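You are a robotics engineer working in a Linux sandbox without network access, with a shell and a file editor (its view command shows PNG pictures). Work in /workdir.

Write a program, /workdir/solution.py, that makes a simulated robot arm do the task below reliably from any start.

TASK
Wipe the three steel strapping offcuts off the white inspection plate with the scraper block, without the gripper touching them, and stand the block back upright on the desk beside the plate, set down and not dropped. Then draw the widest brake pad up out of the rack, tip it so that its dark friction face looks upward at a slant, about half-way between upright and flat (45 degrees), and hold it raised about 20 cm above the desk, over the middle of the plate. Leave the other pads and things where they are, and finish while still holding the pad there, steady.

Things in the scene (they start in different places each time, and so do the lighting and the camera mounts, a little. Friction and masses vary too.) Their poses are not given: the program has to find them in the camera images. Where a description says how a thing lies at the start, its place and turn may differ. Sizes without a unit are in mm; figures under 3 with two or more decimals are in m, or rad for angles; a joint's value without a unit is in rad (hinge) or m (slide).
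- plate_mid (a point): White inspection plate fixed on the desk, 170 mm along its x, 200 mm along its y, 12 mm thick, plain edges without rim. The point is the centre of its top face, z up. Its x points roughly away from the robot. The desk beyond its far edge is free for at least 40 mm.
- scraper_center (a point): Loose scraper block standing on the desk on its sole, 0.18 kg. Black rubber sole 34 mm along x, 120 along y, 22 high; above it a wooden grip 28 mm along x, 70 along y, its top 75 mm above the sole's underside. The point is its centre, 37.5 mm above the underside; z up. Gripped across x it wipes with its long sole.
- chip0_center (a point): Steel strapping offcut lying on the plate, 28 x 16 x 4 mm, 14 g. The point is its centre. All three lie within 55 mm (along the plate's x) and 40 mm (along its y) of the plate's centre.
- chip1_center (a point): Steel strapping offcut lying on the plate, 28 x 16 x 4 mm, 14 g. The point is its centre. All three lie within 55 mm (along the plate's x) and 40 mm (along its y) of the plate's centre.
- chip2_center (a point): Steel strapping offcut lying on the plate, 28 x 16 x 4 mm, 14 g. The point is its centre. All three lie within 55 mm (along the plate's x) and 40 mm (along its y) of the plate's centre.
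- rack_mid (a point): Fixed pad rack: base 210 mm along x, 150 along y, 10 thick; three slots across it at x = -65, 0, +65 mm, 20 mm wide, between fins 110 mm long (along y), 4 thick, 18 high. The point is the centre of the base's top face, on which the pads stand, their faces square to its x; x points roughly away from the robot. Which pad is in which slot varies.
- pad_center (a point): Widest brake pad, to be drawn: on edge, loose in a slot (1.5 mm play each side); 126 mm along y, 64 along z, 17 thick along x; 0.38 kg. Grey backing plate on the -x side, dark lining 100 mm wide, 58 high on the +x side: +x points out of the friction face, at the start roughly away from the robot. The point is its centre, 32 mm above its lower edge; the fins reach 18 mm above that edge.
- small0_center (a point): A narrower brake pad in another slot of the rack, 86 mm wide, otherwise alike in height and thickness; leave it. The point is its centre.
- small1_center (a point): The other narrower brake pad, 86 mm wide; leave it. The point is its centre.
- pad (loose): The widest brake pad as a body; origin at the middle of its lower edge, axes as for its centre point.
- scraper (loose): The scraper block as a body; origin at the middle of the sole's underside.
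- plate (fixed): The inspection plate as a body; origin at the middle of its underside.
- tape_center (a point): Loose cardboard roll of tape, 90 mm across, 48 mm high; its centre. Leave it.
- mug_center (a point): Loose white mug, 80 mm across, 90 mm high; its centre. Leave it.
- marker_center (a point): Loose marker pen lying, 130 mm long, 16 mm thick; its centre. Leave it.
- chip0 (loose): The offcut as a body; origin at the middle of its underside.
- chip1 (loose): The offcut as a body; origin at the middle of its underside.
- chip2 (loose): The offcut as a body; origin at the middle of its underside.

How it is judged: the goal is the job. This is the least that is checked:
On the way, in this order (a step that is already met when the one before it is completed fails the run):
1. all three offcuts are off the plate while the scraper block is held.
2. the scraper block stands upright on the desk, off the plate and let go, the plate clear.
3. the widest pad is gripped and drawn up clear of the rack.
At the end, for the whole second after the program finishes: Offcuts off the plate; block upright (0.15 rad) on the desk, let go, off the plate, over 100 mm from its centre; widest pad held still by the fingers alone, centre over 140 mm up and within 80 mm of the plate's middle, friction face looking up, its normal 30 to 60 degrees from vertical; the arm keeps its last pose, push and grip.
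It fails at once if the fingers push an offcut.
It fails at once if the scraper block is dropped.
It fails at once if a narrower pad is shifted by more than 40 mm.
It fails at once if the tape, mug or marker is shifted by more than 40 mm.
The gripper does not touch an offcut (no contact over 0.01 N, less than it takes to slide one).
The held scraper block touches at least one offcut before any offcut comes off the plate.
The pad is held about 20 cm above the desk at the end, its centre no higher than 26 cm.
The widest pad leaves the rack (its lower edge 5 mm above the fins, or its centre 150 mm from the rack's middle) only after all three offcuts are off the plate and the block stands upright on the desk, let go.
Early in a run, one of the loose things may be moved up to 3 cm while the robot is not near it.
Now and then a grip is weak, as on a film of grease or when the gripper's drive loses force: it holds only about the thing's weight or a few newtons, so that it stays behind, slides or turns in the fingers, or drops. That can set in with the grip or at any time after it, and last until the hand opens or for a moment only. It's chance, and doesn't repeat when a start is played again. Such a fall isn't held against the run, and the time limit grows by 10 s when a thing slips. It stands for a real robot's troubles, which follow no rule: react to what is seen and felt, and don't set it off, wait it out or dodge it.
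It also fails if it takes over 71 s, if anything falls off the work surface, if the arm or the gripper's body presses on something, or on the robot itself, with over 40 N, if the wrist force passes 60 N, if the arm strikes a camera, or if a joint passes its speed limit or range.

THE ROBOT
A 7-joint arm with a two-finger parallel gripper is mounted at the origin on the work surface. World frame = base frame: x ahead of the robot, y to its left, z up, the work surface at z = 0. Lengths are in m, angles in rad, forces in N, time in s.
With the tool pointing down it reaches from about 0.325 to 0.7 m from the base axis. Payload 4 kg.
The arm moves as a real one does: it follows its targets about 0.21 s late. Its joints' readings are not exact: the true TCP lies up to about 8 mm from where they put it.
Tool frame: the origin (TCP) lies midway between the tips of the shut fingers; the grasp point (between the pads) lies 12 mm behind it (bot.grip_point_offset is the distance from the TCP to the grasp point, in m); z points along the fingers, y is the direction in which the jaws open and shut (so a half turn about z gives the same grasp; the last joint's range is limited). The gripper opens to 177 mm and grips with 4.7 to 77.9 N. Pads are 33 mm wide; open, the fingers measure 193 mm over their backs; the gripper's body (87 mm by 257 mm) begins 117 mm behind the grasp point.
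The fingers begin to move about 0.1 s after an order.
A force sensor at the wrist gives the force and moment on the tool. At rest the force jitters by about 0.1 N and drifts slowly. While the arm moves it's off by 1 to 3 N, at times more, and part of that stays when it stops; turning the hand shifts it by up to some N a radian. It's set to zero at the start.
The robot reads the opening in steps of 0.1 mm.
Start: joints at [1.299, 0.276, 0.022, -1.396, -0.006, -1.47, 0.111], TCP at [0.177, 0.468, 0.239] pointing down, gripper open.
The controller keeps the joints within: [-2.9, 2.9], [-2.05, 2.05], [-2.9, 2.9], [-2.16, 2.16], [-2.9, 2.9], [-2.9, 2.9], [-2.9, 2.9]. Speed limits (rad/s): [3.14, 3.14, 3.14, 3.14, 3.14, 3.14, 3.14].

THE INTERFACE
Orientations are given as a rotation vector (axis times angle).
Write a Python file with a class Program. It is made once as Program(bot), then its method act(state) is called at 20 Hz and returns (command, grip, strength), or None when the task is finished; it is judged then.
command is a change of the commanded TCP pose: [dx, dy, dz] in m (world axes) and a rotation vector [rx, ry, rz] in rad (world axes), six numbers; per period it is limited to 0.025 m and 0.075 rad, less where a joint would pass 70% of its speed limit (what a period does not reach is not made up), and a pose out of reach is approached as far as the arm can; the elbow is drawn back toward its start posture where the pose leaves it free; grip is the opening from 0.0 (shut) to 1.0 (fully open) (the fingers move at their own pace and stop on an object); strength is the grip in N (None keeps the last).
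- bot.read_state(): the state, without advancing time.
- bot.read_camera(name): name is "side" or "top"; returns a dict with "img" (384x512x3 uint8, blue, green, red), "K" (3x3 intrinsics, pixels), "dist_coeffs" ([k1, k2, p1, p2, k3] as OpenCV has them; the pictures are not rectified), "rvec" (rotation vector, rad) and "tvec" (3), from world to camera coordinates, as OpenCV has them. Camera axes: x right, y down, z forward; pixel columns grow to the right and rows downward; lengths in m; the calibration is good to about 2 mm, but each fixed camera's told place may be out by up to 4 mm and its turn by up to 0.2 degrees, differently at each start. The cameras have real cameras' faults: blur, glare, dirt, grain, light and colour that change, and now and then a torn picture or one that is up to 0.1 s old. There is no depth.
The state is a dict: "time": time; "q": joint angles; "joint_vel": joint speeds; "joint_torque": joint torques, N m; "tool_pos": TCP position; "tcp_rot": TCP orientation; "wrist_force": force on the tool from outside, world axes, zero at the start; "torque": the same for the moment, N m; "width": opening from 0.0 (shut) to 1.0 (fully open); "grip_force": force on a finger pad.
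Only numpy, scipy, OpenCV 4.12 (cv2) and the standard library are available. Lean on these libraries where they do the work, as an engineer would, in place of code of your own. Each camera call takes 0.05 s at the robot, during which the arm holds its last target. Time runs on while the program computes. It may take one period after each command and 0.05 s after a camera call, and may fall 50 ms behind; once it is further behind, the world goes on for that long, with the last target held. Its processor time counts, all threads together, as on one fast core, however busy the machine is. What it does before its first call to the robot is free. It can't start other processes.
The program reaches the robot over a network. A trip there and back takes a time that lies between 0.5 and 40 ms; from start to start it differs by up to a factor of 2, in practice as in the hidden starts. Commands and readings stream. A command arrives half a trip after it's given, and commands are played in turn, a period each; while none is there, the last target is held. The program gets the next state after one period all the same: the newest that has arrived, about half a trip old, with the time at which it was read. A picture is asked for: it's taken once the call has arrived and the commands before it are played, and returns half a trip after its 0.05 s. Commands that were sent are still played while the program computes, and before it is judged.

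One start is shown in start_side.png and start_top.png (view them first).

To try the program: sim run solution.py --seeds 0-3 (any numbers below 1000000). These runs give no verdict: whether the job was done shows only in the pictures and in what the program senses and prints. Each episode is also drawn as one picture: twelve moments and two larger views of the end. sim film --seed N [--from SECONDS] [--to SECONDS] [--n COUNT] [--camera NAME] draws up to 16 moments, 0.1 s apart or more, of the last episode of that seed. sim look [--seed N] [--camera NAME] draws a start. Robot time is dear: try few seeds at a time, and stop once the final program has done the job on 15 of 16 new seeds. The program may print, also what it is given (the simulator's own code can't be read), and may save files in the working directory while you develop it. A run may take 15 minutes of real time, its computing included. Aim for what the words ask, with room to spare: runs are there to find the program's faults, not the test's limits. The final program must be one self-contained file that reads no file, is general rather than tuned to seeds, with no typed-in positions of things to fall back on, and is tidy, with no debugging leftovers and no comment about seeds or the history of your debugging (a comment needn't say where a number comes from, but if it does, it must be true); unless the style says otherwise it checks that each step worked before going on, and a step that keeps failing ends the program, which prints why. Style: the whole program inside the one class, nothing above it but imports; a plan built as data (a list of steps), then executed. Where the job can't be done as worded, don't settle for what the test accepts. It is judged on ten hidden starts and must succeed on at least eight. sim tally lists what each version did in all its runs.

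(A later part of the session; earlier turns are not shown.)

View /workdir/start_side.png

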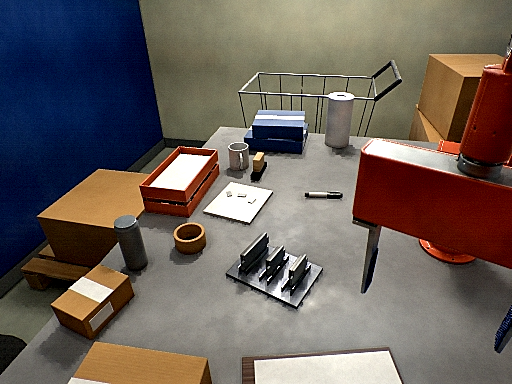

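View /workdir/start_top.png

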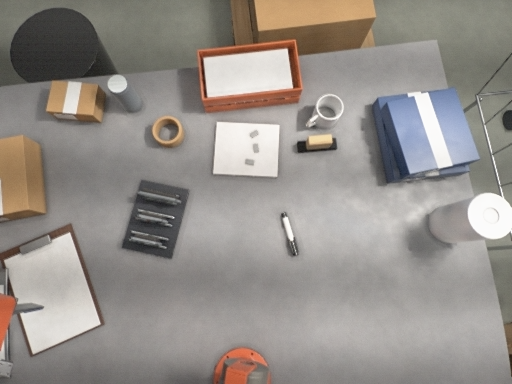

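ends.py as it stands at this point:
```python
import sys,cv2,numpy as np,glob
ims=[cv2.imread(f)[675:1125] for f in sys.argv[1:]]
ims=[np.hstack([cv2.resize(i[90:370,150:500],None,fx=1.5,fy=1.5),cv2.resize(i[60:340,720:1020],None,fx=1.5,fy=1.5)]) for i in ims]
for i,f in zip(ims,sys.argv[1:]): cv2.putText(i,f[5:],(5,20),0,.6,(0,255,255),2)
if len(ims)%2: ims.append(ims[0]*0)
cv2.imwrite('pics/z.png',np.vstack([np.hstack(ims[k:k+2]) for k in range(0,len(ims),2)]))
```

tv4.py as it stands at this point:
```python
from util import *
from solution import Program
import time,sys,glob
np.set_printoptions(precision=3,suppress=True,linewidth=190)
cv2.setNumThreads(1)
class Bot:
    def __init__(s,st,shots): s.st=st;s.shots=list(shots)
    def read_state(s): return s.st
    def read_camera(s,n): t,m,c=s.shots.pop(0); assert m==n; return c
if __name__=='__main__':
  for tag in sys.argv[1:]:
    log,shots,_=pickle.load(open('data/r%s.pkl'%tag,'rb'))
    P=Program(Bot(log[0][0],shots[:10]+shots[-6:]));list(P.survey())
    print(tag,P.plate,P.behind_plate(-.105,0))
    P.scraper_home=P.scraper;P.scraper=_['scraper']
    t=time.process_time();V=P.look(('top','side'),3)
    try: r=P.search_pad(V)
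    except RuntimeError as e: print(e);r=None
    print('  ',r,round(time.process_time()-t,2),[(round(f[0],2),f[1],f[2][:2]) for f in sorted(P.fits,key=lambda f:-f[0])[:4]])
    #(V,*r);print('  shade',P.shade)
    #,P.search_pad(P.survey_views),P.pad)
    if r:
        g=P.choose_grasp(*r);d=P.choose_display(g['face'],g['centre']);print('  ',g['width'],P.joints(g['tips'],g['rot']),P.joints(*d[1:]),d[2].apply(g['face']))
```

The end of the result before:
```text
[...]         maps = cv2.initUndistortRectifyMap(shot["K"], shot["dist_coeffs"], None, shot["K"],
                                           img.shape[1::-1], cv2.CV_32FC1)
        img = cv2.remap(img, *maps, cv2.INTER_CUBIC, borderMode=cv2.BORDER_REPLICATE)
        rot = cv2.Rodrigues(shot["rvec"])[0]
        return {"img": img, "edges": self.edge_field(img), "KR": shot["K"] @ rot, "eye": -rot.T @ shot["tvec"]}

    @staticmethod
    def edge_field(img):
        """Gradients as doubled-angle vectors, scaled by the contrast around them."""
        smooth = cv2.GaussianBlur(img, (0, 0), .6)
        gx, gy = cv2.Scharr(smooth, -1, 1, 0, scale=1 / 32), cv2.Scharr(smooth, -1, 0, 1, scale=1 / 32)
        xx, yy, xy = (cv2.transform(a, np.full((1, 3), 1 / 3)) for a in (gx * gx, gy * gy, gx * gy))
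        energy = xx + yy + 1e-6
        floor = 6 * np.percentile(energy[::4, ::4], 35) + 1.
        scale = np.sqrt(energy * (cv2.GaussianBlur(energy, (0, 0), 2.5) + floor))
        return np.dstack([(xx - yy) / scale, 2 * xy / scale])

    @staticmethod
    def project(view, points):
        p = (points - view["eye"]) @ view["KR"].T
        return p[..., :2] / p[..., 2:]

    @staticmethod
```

```bash
cd /workdir; sim run solution.py --seeds 100-107 | grep -v printed; python3 ends.py $(ls -t pics/film_*_10[0-7].png | head -8 | sort)
```

View /workdir/pics/z.png

```text
seed 100: ran (34.39 s, 1.02 s of it while the program computed)
  peaks (forces smoothed over 0.04 s; joint_speed as a share of its limit): {'wrist_N': 6.4, 'joint_speed': 0.29}
    33.1 s: done
seed 101: ran (38.59 s, 1.02 s of it while the program computed)
  peaks (forces smoothed over 0.04 s; joint_speed as a share of its limit): {'wrist_N': 8.59, 'joint_speed': 0.32}
    37.3 s: done
seed 102: ran (35.99 s, 0.99 s of it while the program computed)
  peaks (forces smoothed over 0.04 s; joint_speed as a share of its limit): {'wrist_N': 16.71, 'joint_speed': 0.43}
    34.7 s: done
seed 103: ran (36.62 s, 1.1 s of it while the program computed)
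  peaks (forces smoothed over 0.04 s; joint_speed as a share of its limit): {'wrist_N': 5.76, 'joint_speed': 0.49}
    35.3 s: done
seed 104: ran (37.39 s, 0.97 s of it while the program computed)
  peaks (forces smoothed over 0.04 s; joint_speed as a share of its limit): {'wrist_N': 7.24, 'joint_speed': 0.27}
    36.1 s: done
seed 105: ran (36.0 s, 0.98 s of it while the program computed)
  peaks (forces smoothed over 0.04 s; joint_speed as a share of its limit): {'wrist_N': 8.34, 'joint_speed': 0.41}
    34.7 s: done
seed 106: ran (35.47 s, 0.97 s of it while the program computed)
  peaks (forces smoothed over 0.04 s; joint_speed as a share of its limit): {'wrist_N': 13.39, 'joint_speed': 0.35}
    34.1 s: done
seed 107: ran (42.33 s, 0.97 s of it while the program computed)
  peaks (forces smoothed over 0.04 s; joint_speed as a share of its limit): {'wrist_N': 16.63, 'joint_speed': 0.33}
    30.4 s: 'draw pad' failed: the grip is weak
    41.0 s: done
seed 100 drawn, picture: /workdir/pics/film_67_100.png
seed 101 drawn, picture: /workdir/pics/film_67_101.png
seed 102 drawn, picture: /workdir/pics/film_67_102.png
seed 103 drawn, picture: /workdir/pics/film_67_103.png
seed 104 drawn, picture: /workdir/pics/film_67_104.png
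seed 105 drawn, picture: /workdir/pics/film_67_105.png
seed 106 drawn, picture: /workdir/pics/film_67_106.png
seed 107 drawn, picture: /workdir/pics/film_67_107.png
8 run
```

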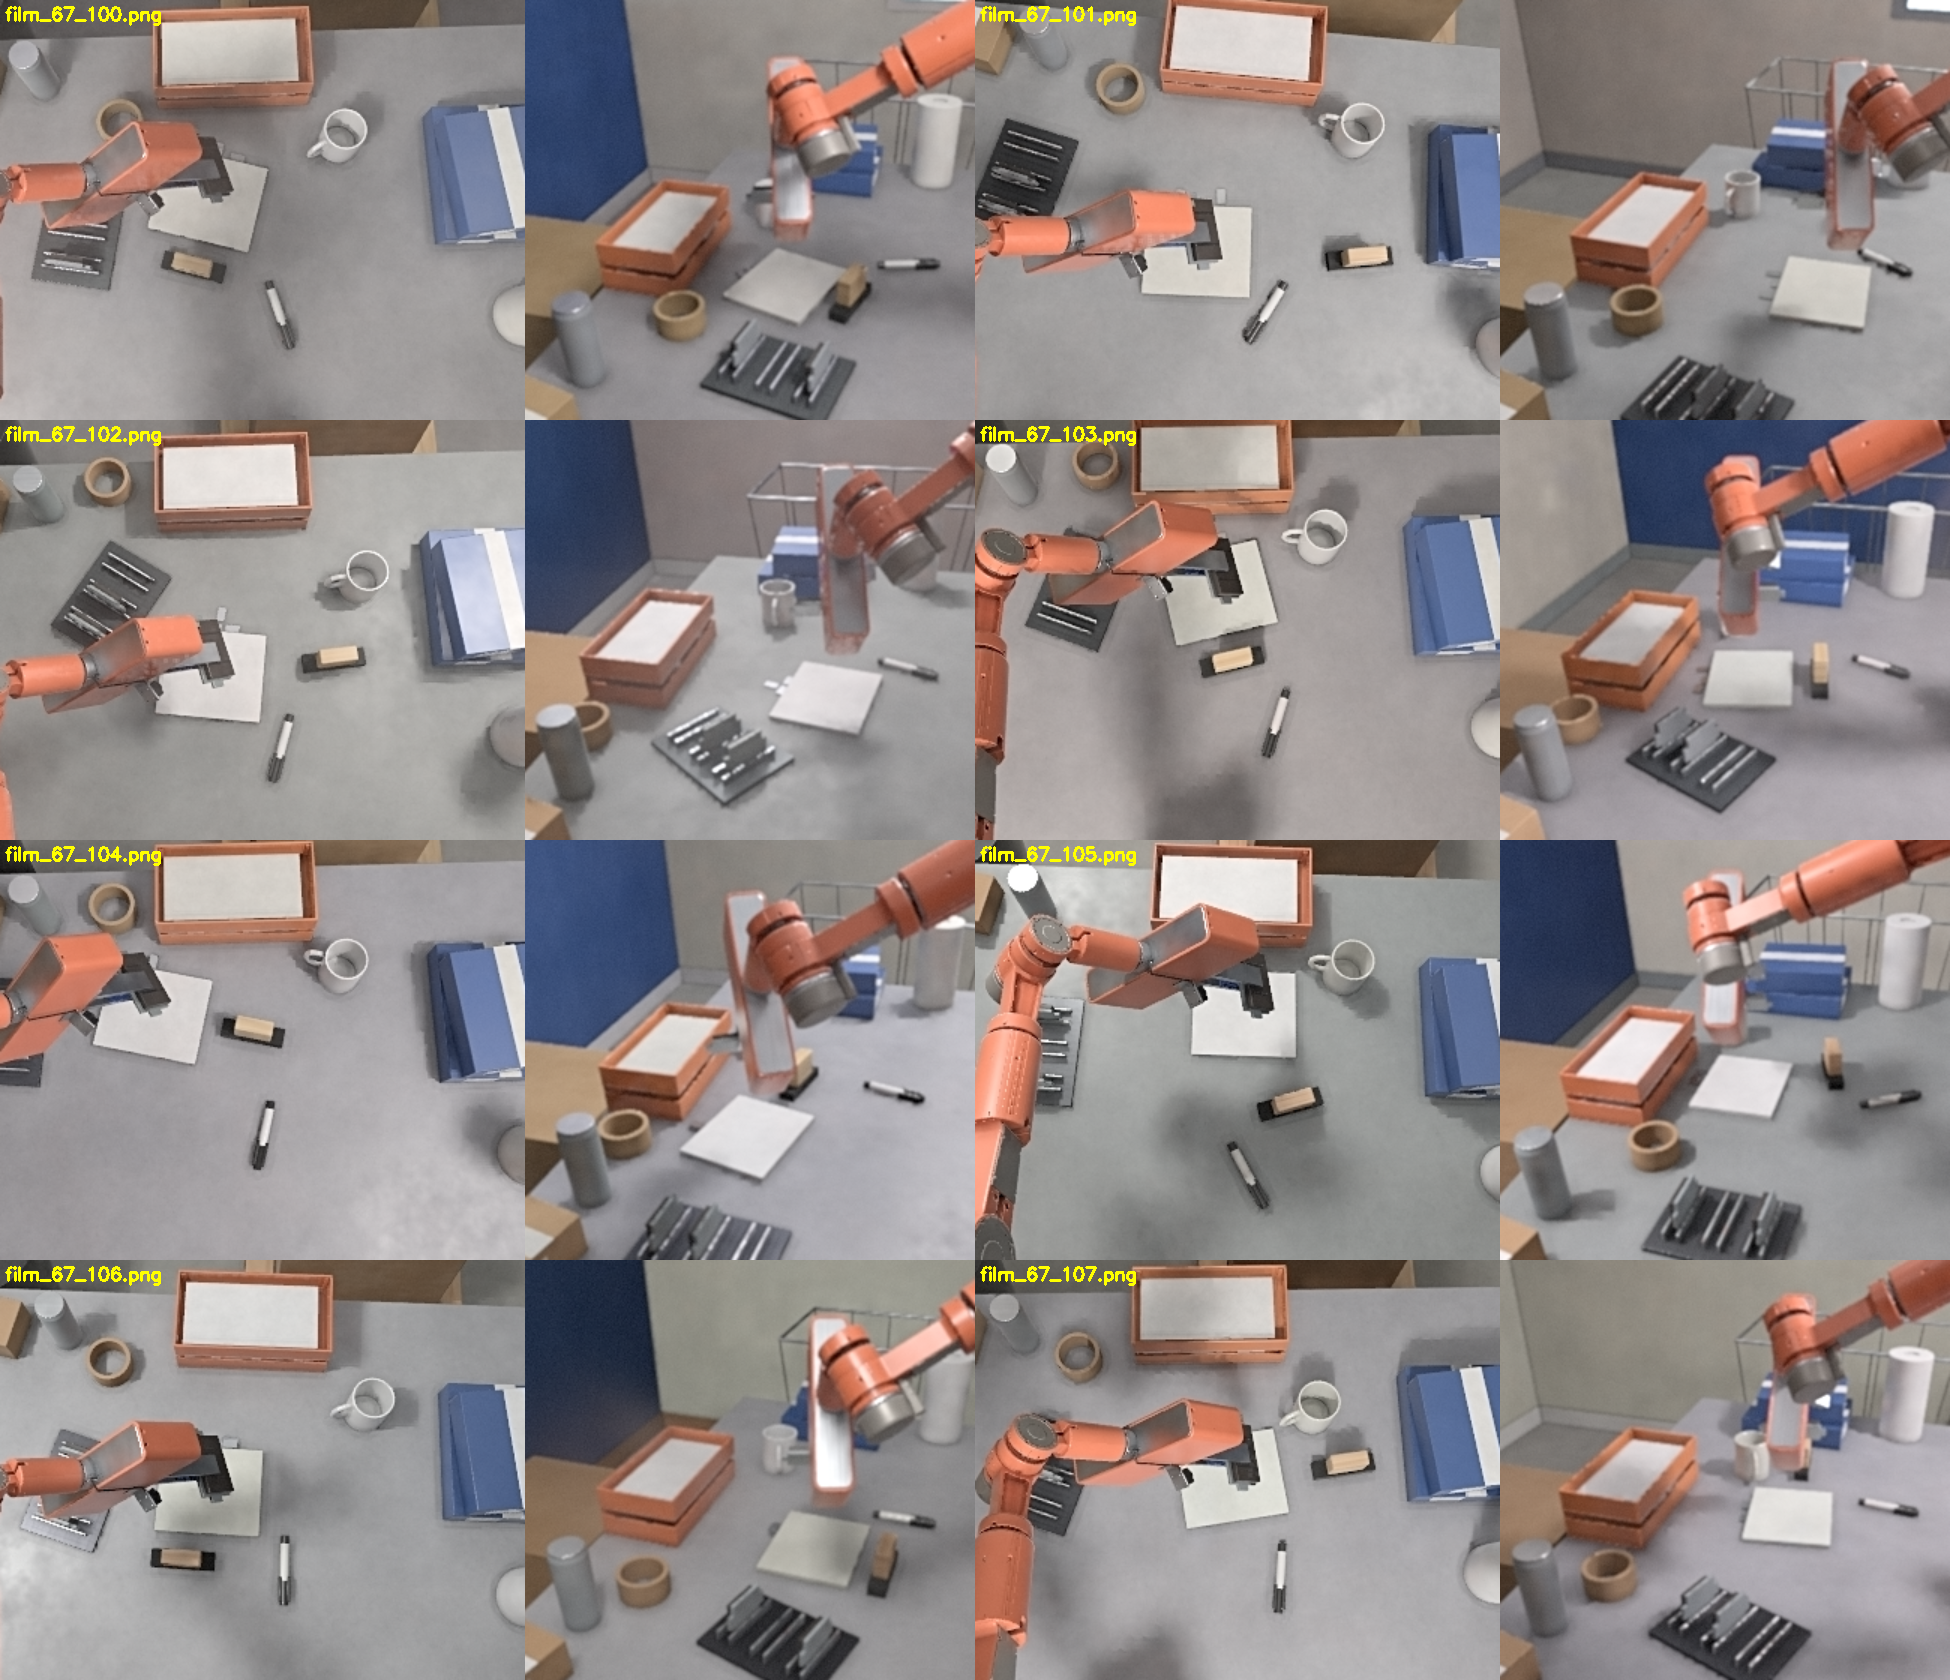

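```bash
cd /workdir; sim run solution.py --seeds 108-115 | grep -v -e printed -e drawn; python3 ends.py $(ls -t pics/film_*_1[01][0-9].png | head -8 | sort); sim tally | tail -8
```

View /workdir/pics/z.png

```text
seed 108: ran (36.53 s, 0.96 s of it while the program computed)
  peaks (forces smoothed over 0.04 s; joint_speed as a share of its limit): {'wrist_N': 5.2, 'joint_speed': 0.3}
    35.2 s: done
seed 109: ran (35.3 s, 0.98 s of it while the program computed)
  peaks (forces smoothed over 0.04 s; joint_speed as a share of its limit): {'wrist_N': 5.65, 'joint_speed': 0.35}
    34.0 s: done
seed 110: ran (42.31 s, 1.0 s of it while the program computed)
  peaks (forces smoothed over 0.04 s; joint_speed as a share of its limit): {'wrist_N': 9.18, 'joint_speed': 0.34}
    9.8 s: 'take scraper' failed: it slipped out of the fingers
    41.0 s: done
seed 111: ran (39.24 s, 0.99 s of it while the program computed)
  peaks (forces smoothed over 0.04 s; joint_speed as a share of its limit): {'wrist_N': 13.05, 'joint_speed': 0.35}
    28.1 s: 'draw pad' failed: the grip is weak
    37.9 s: done
seed 112: ran (36.3 s, 0.94 s of it while the program computed)
  peaks (forces smoothed over 0.04 s; joint_speed as a share of its limit): {'wrist_N': 5.61, 'joint_speed': 0.36}
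    35.0 s: done
seed 113: ran (54.34 s, 1.02 s of it while the program computed)
  peaks (forces smoothed over 0.04 s; joint_speed as a share of its limit): {'wrist_N': 16.72, 'joint_speed': 0.47}
    16.8 s: 'wipe' failed: the block has slid
    53.0 s: done
seed 114: ran (37.64 s, 0.76 s of it while the program computed)
  peaks (forces smoothed over 0.04 s; joint_speed as a share of its limit): {'wrist_N': 16.15, 'joint_speed': 0.32}
    36.3 s: done
seed 115: ran (35.24 s, 0.93 s of it while the program computed)
  peaks (forces smoothed over 0.04 s; joint_speed as a share of its limit): {'wrist_N': 11.06, 'joint_speed': 0.34}
    33.9 s: done
8 run
version 4, dev.py: 8 runs, on seeds 2-9; peak wrist force 11 N, highest fall 2 mm
version 5, dev2.py: 8 runs, on seeds 20-27; peak wrist force 16 N, highest fall 120 mm
version 6, dev.py: 4 runs, on seeds 10-13; peak wrist force 15 N, highest fall 2 mm
version 7, dev2.py: 6 runs, on seeds 20-25; peak wrist force 10 N, highest fall 94 mm
version 8, dev2.py: 6 runs, on seeds 20-25; peak wrist force 22 N, highest fall 39 mm
version 9, dev2.py: 4 runs, on seeds 20-23; peak wrist force 54 N, highest fall 29 mm
version 10, dev2.py: 4 runs, on seeds 22-25; peak wrist force 15 N, highest fall 1 mm
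version 11, solution.py as it stands: 16 runs, on seeds 100-115; peak wrist force 17 N, highest fall 2 mm
```

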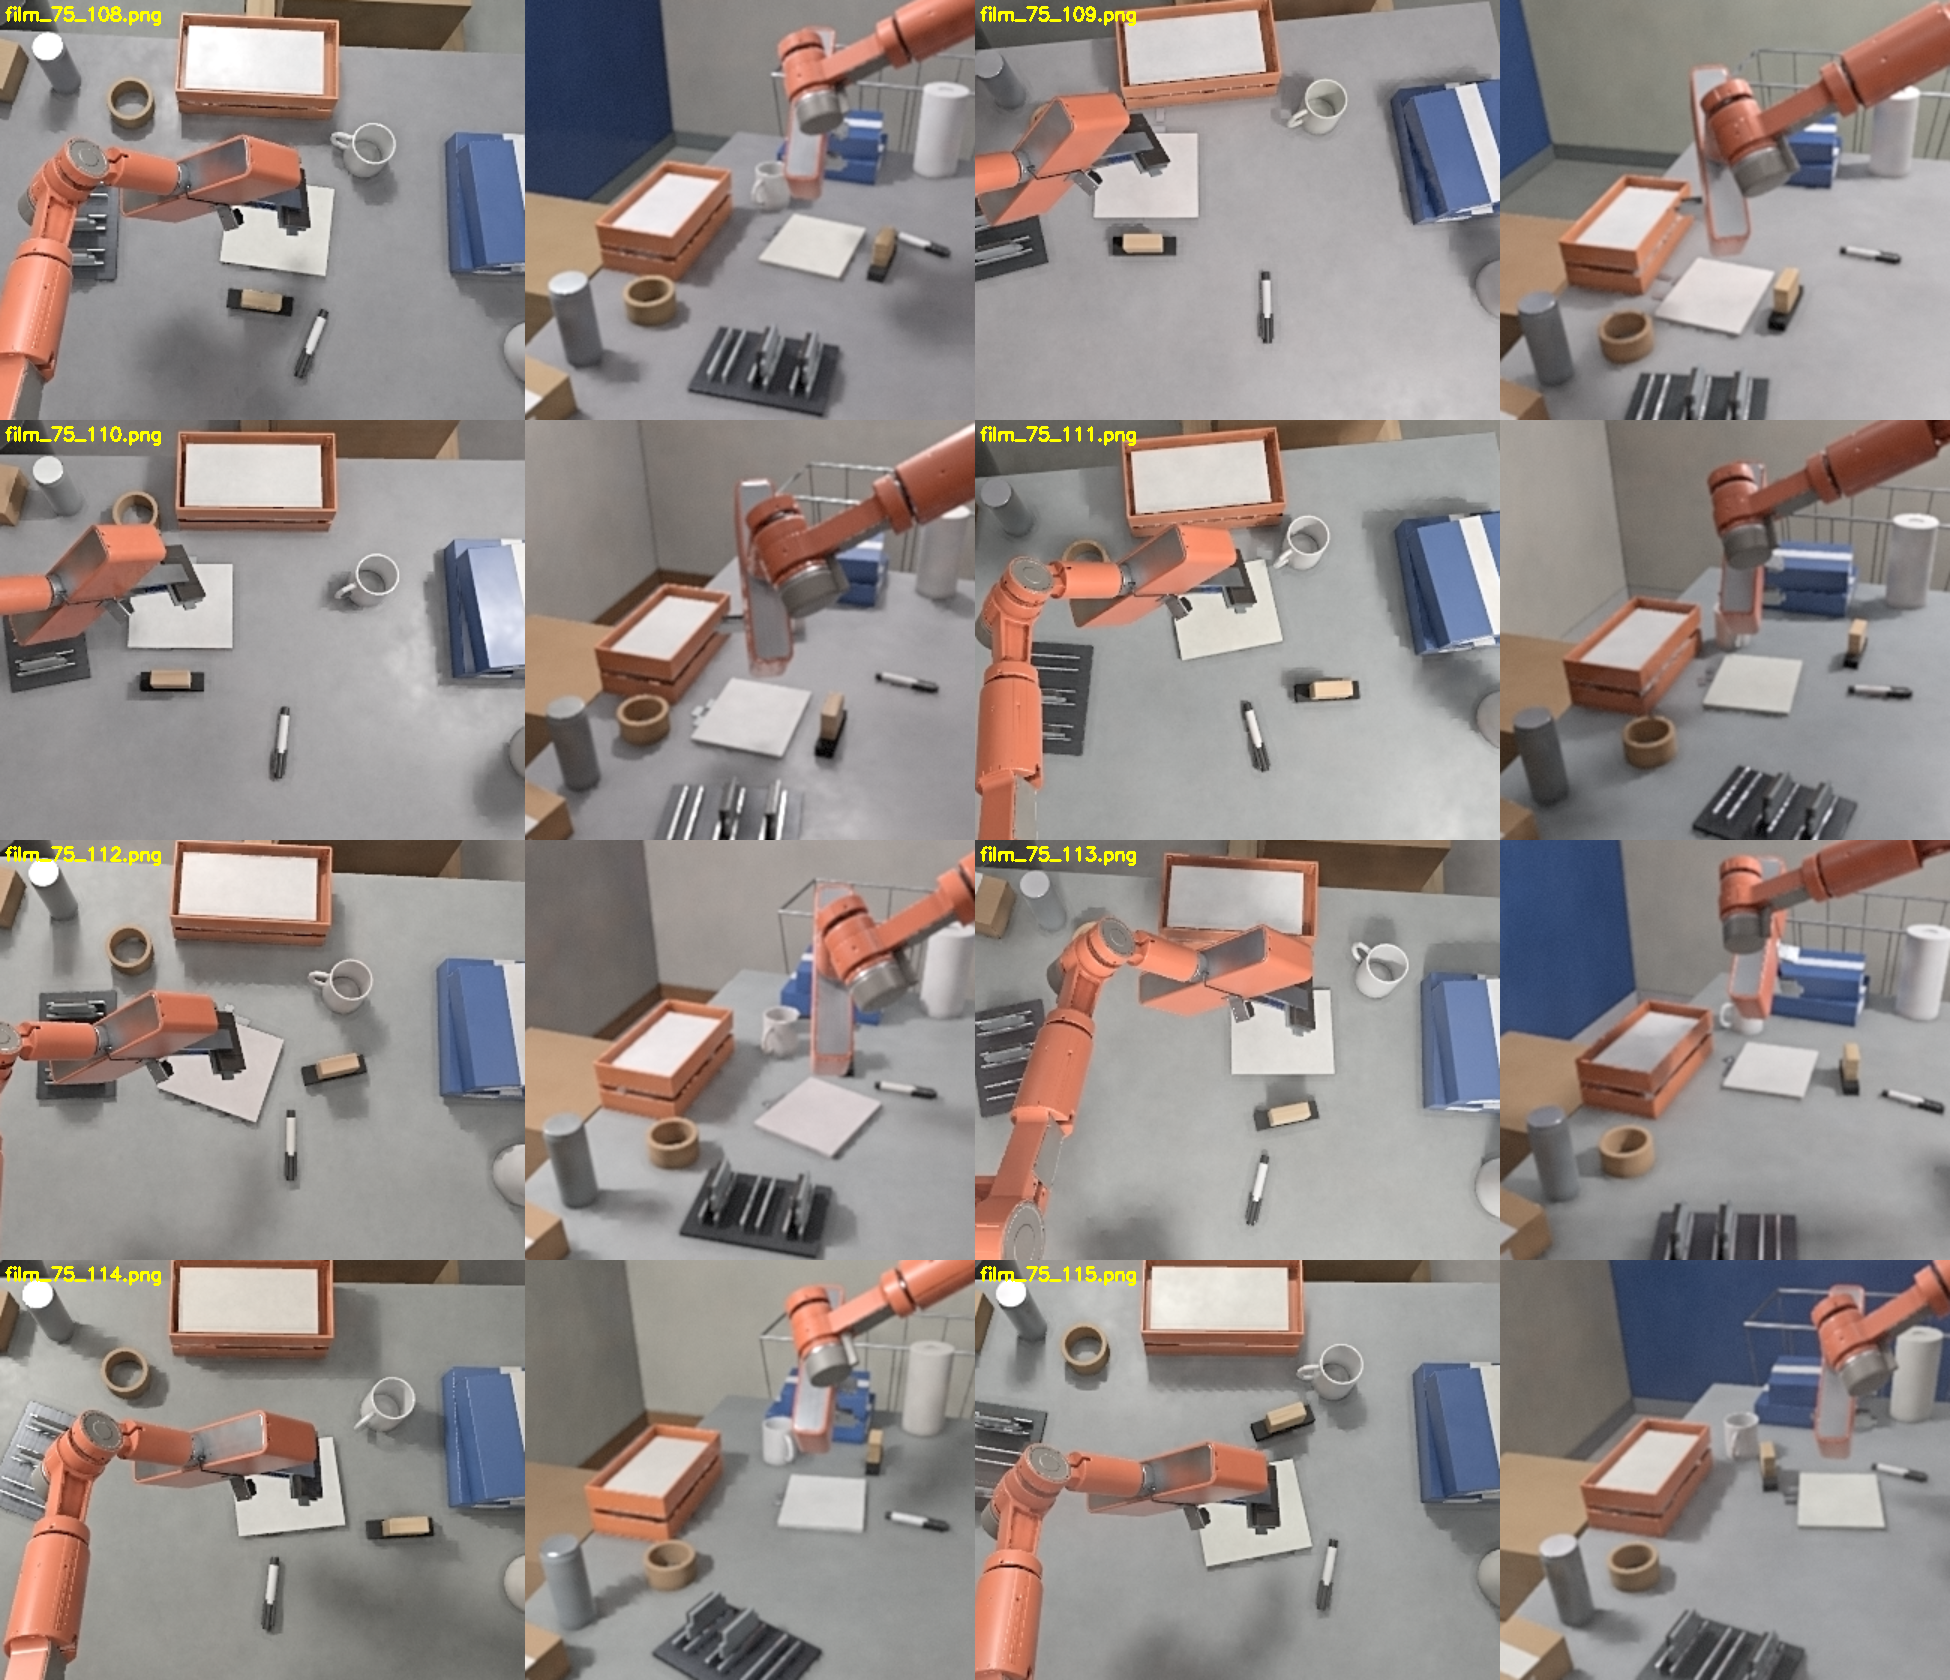

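```bash
cd /workdir; sed -i "s/,\[(round(f\[0\].*\[:4\]\])/)/" tv4.py; OMP_NUM_THREADS=1 python3 tv4.py 482028 786891 941811 650470 2>&1 | sed 's/array//g'; grep -n -i -E "seed|debug|open\(|pickle|print\(" solution.py; head -8 solution.py; sim tally | tail -1
```

```text
482028 [ 0.599 -0.118  0.    -0.248] False
   ('face up', ([ 0.653, -0.193,  0.012,  1.839])) 1.16
   0.058 [-0.287  0.822  1.103 -0.     1.216 -0.555] [ 0.273  0.5    1.491 -0.82   1.309  0.336] [-0.159  0.689  0.707]
786891 [ 0.594 -0.156  0.     0.001] False
   ('face down', ([ 0.573, -0.196,  0.012,  1.839])) 1.14
   0.126 [ 0.089  0.611  1.798 -0.979  0.87   2.103] [ 0.412  0.932  1.589 -1.368  1.714 -0.606] [ 0.125 -0.754  0.644]
941811 [ 0.643 -0.145  0.    -0.075] True
   ('face down', ([ 0.63 , -0.14 ,  0.012,  1.787])) 1.17
   0.126 [ 0.179  0.735  1.544 -0.85   1.029  2.053] [ 0.402  0.98   1.463 -1.415  1.701 -0.688] [ 0.151 -0.75   0.644]
650470 [ 0.547  0.04   0.    -0.232] False
   ('face down', ([ 0.548, -0.024,  0.012,  2.02 ])) 1.35
   0.126 [ 0.432  0.573  1.875 -0.93   0.933  2.222] [ 0.819  0.871  1.755 -1.286  1.729 -0.493] [ 0.363 -0.673  0.644]
81:                print(f"{self.state['time']:.1f} s: '{name}' failed: {why}")
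83:                    print(f"giving up: '{name}' keeps failing")
87:        print(f"{self.state['time']:.1f} s: done")
import itertools

import cv2
import numpy as np
from scipy.spatial.transform import Rotation


class Program:
version 11, solution.py as it stands: 16 runs, on seeds 100-115; peak wrist force 17 N, highest fall 2 mm
```

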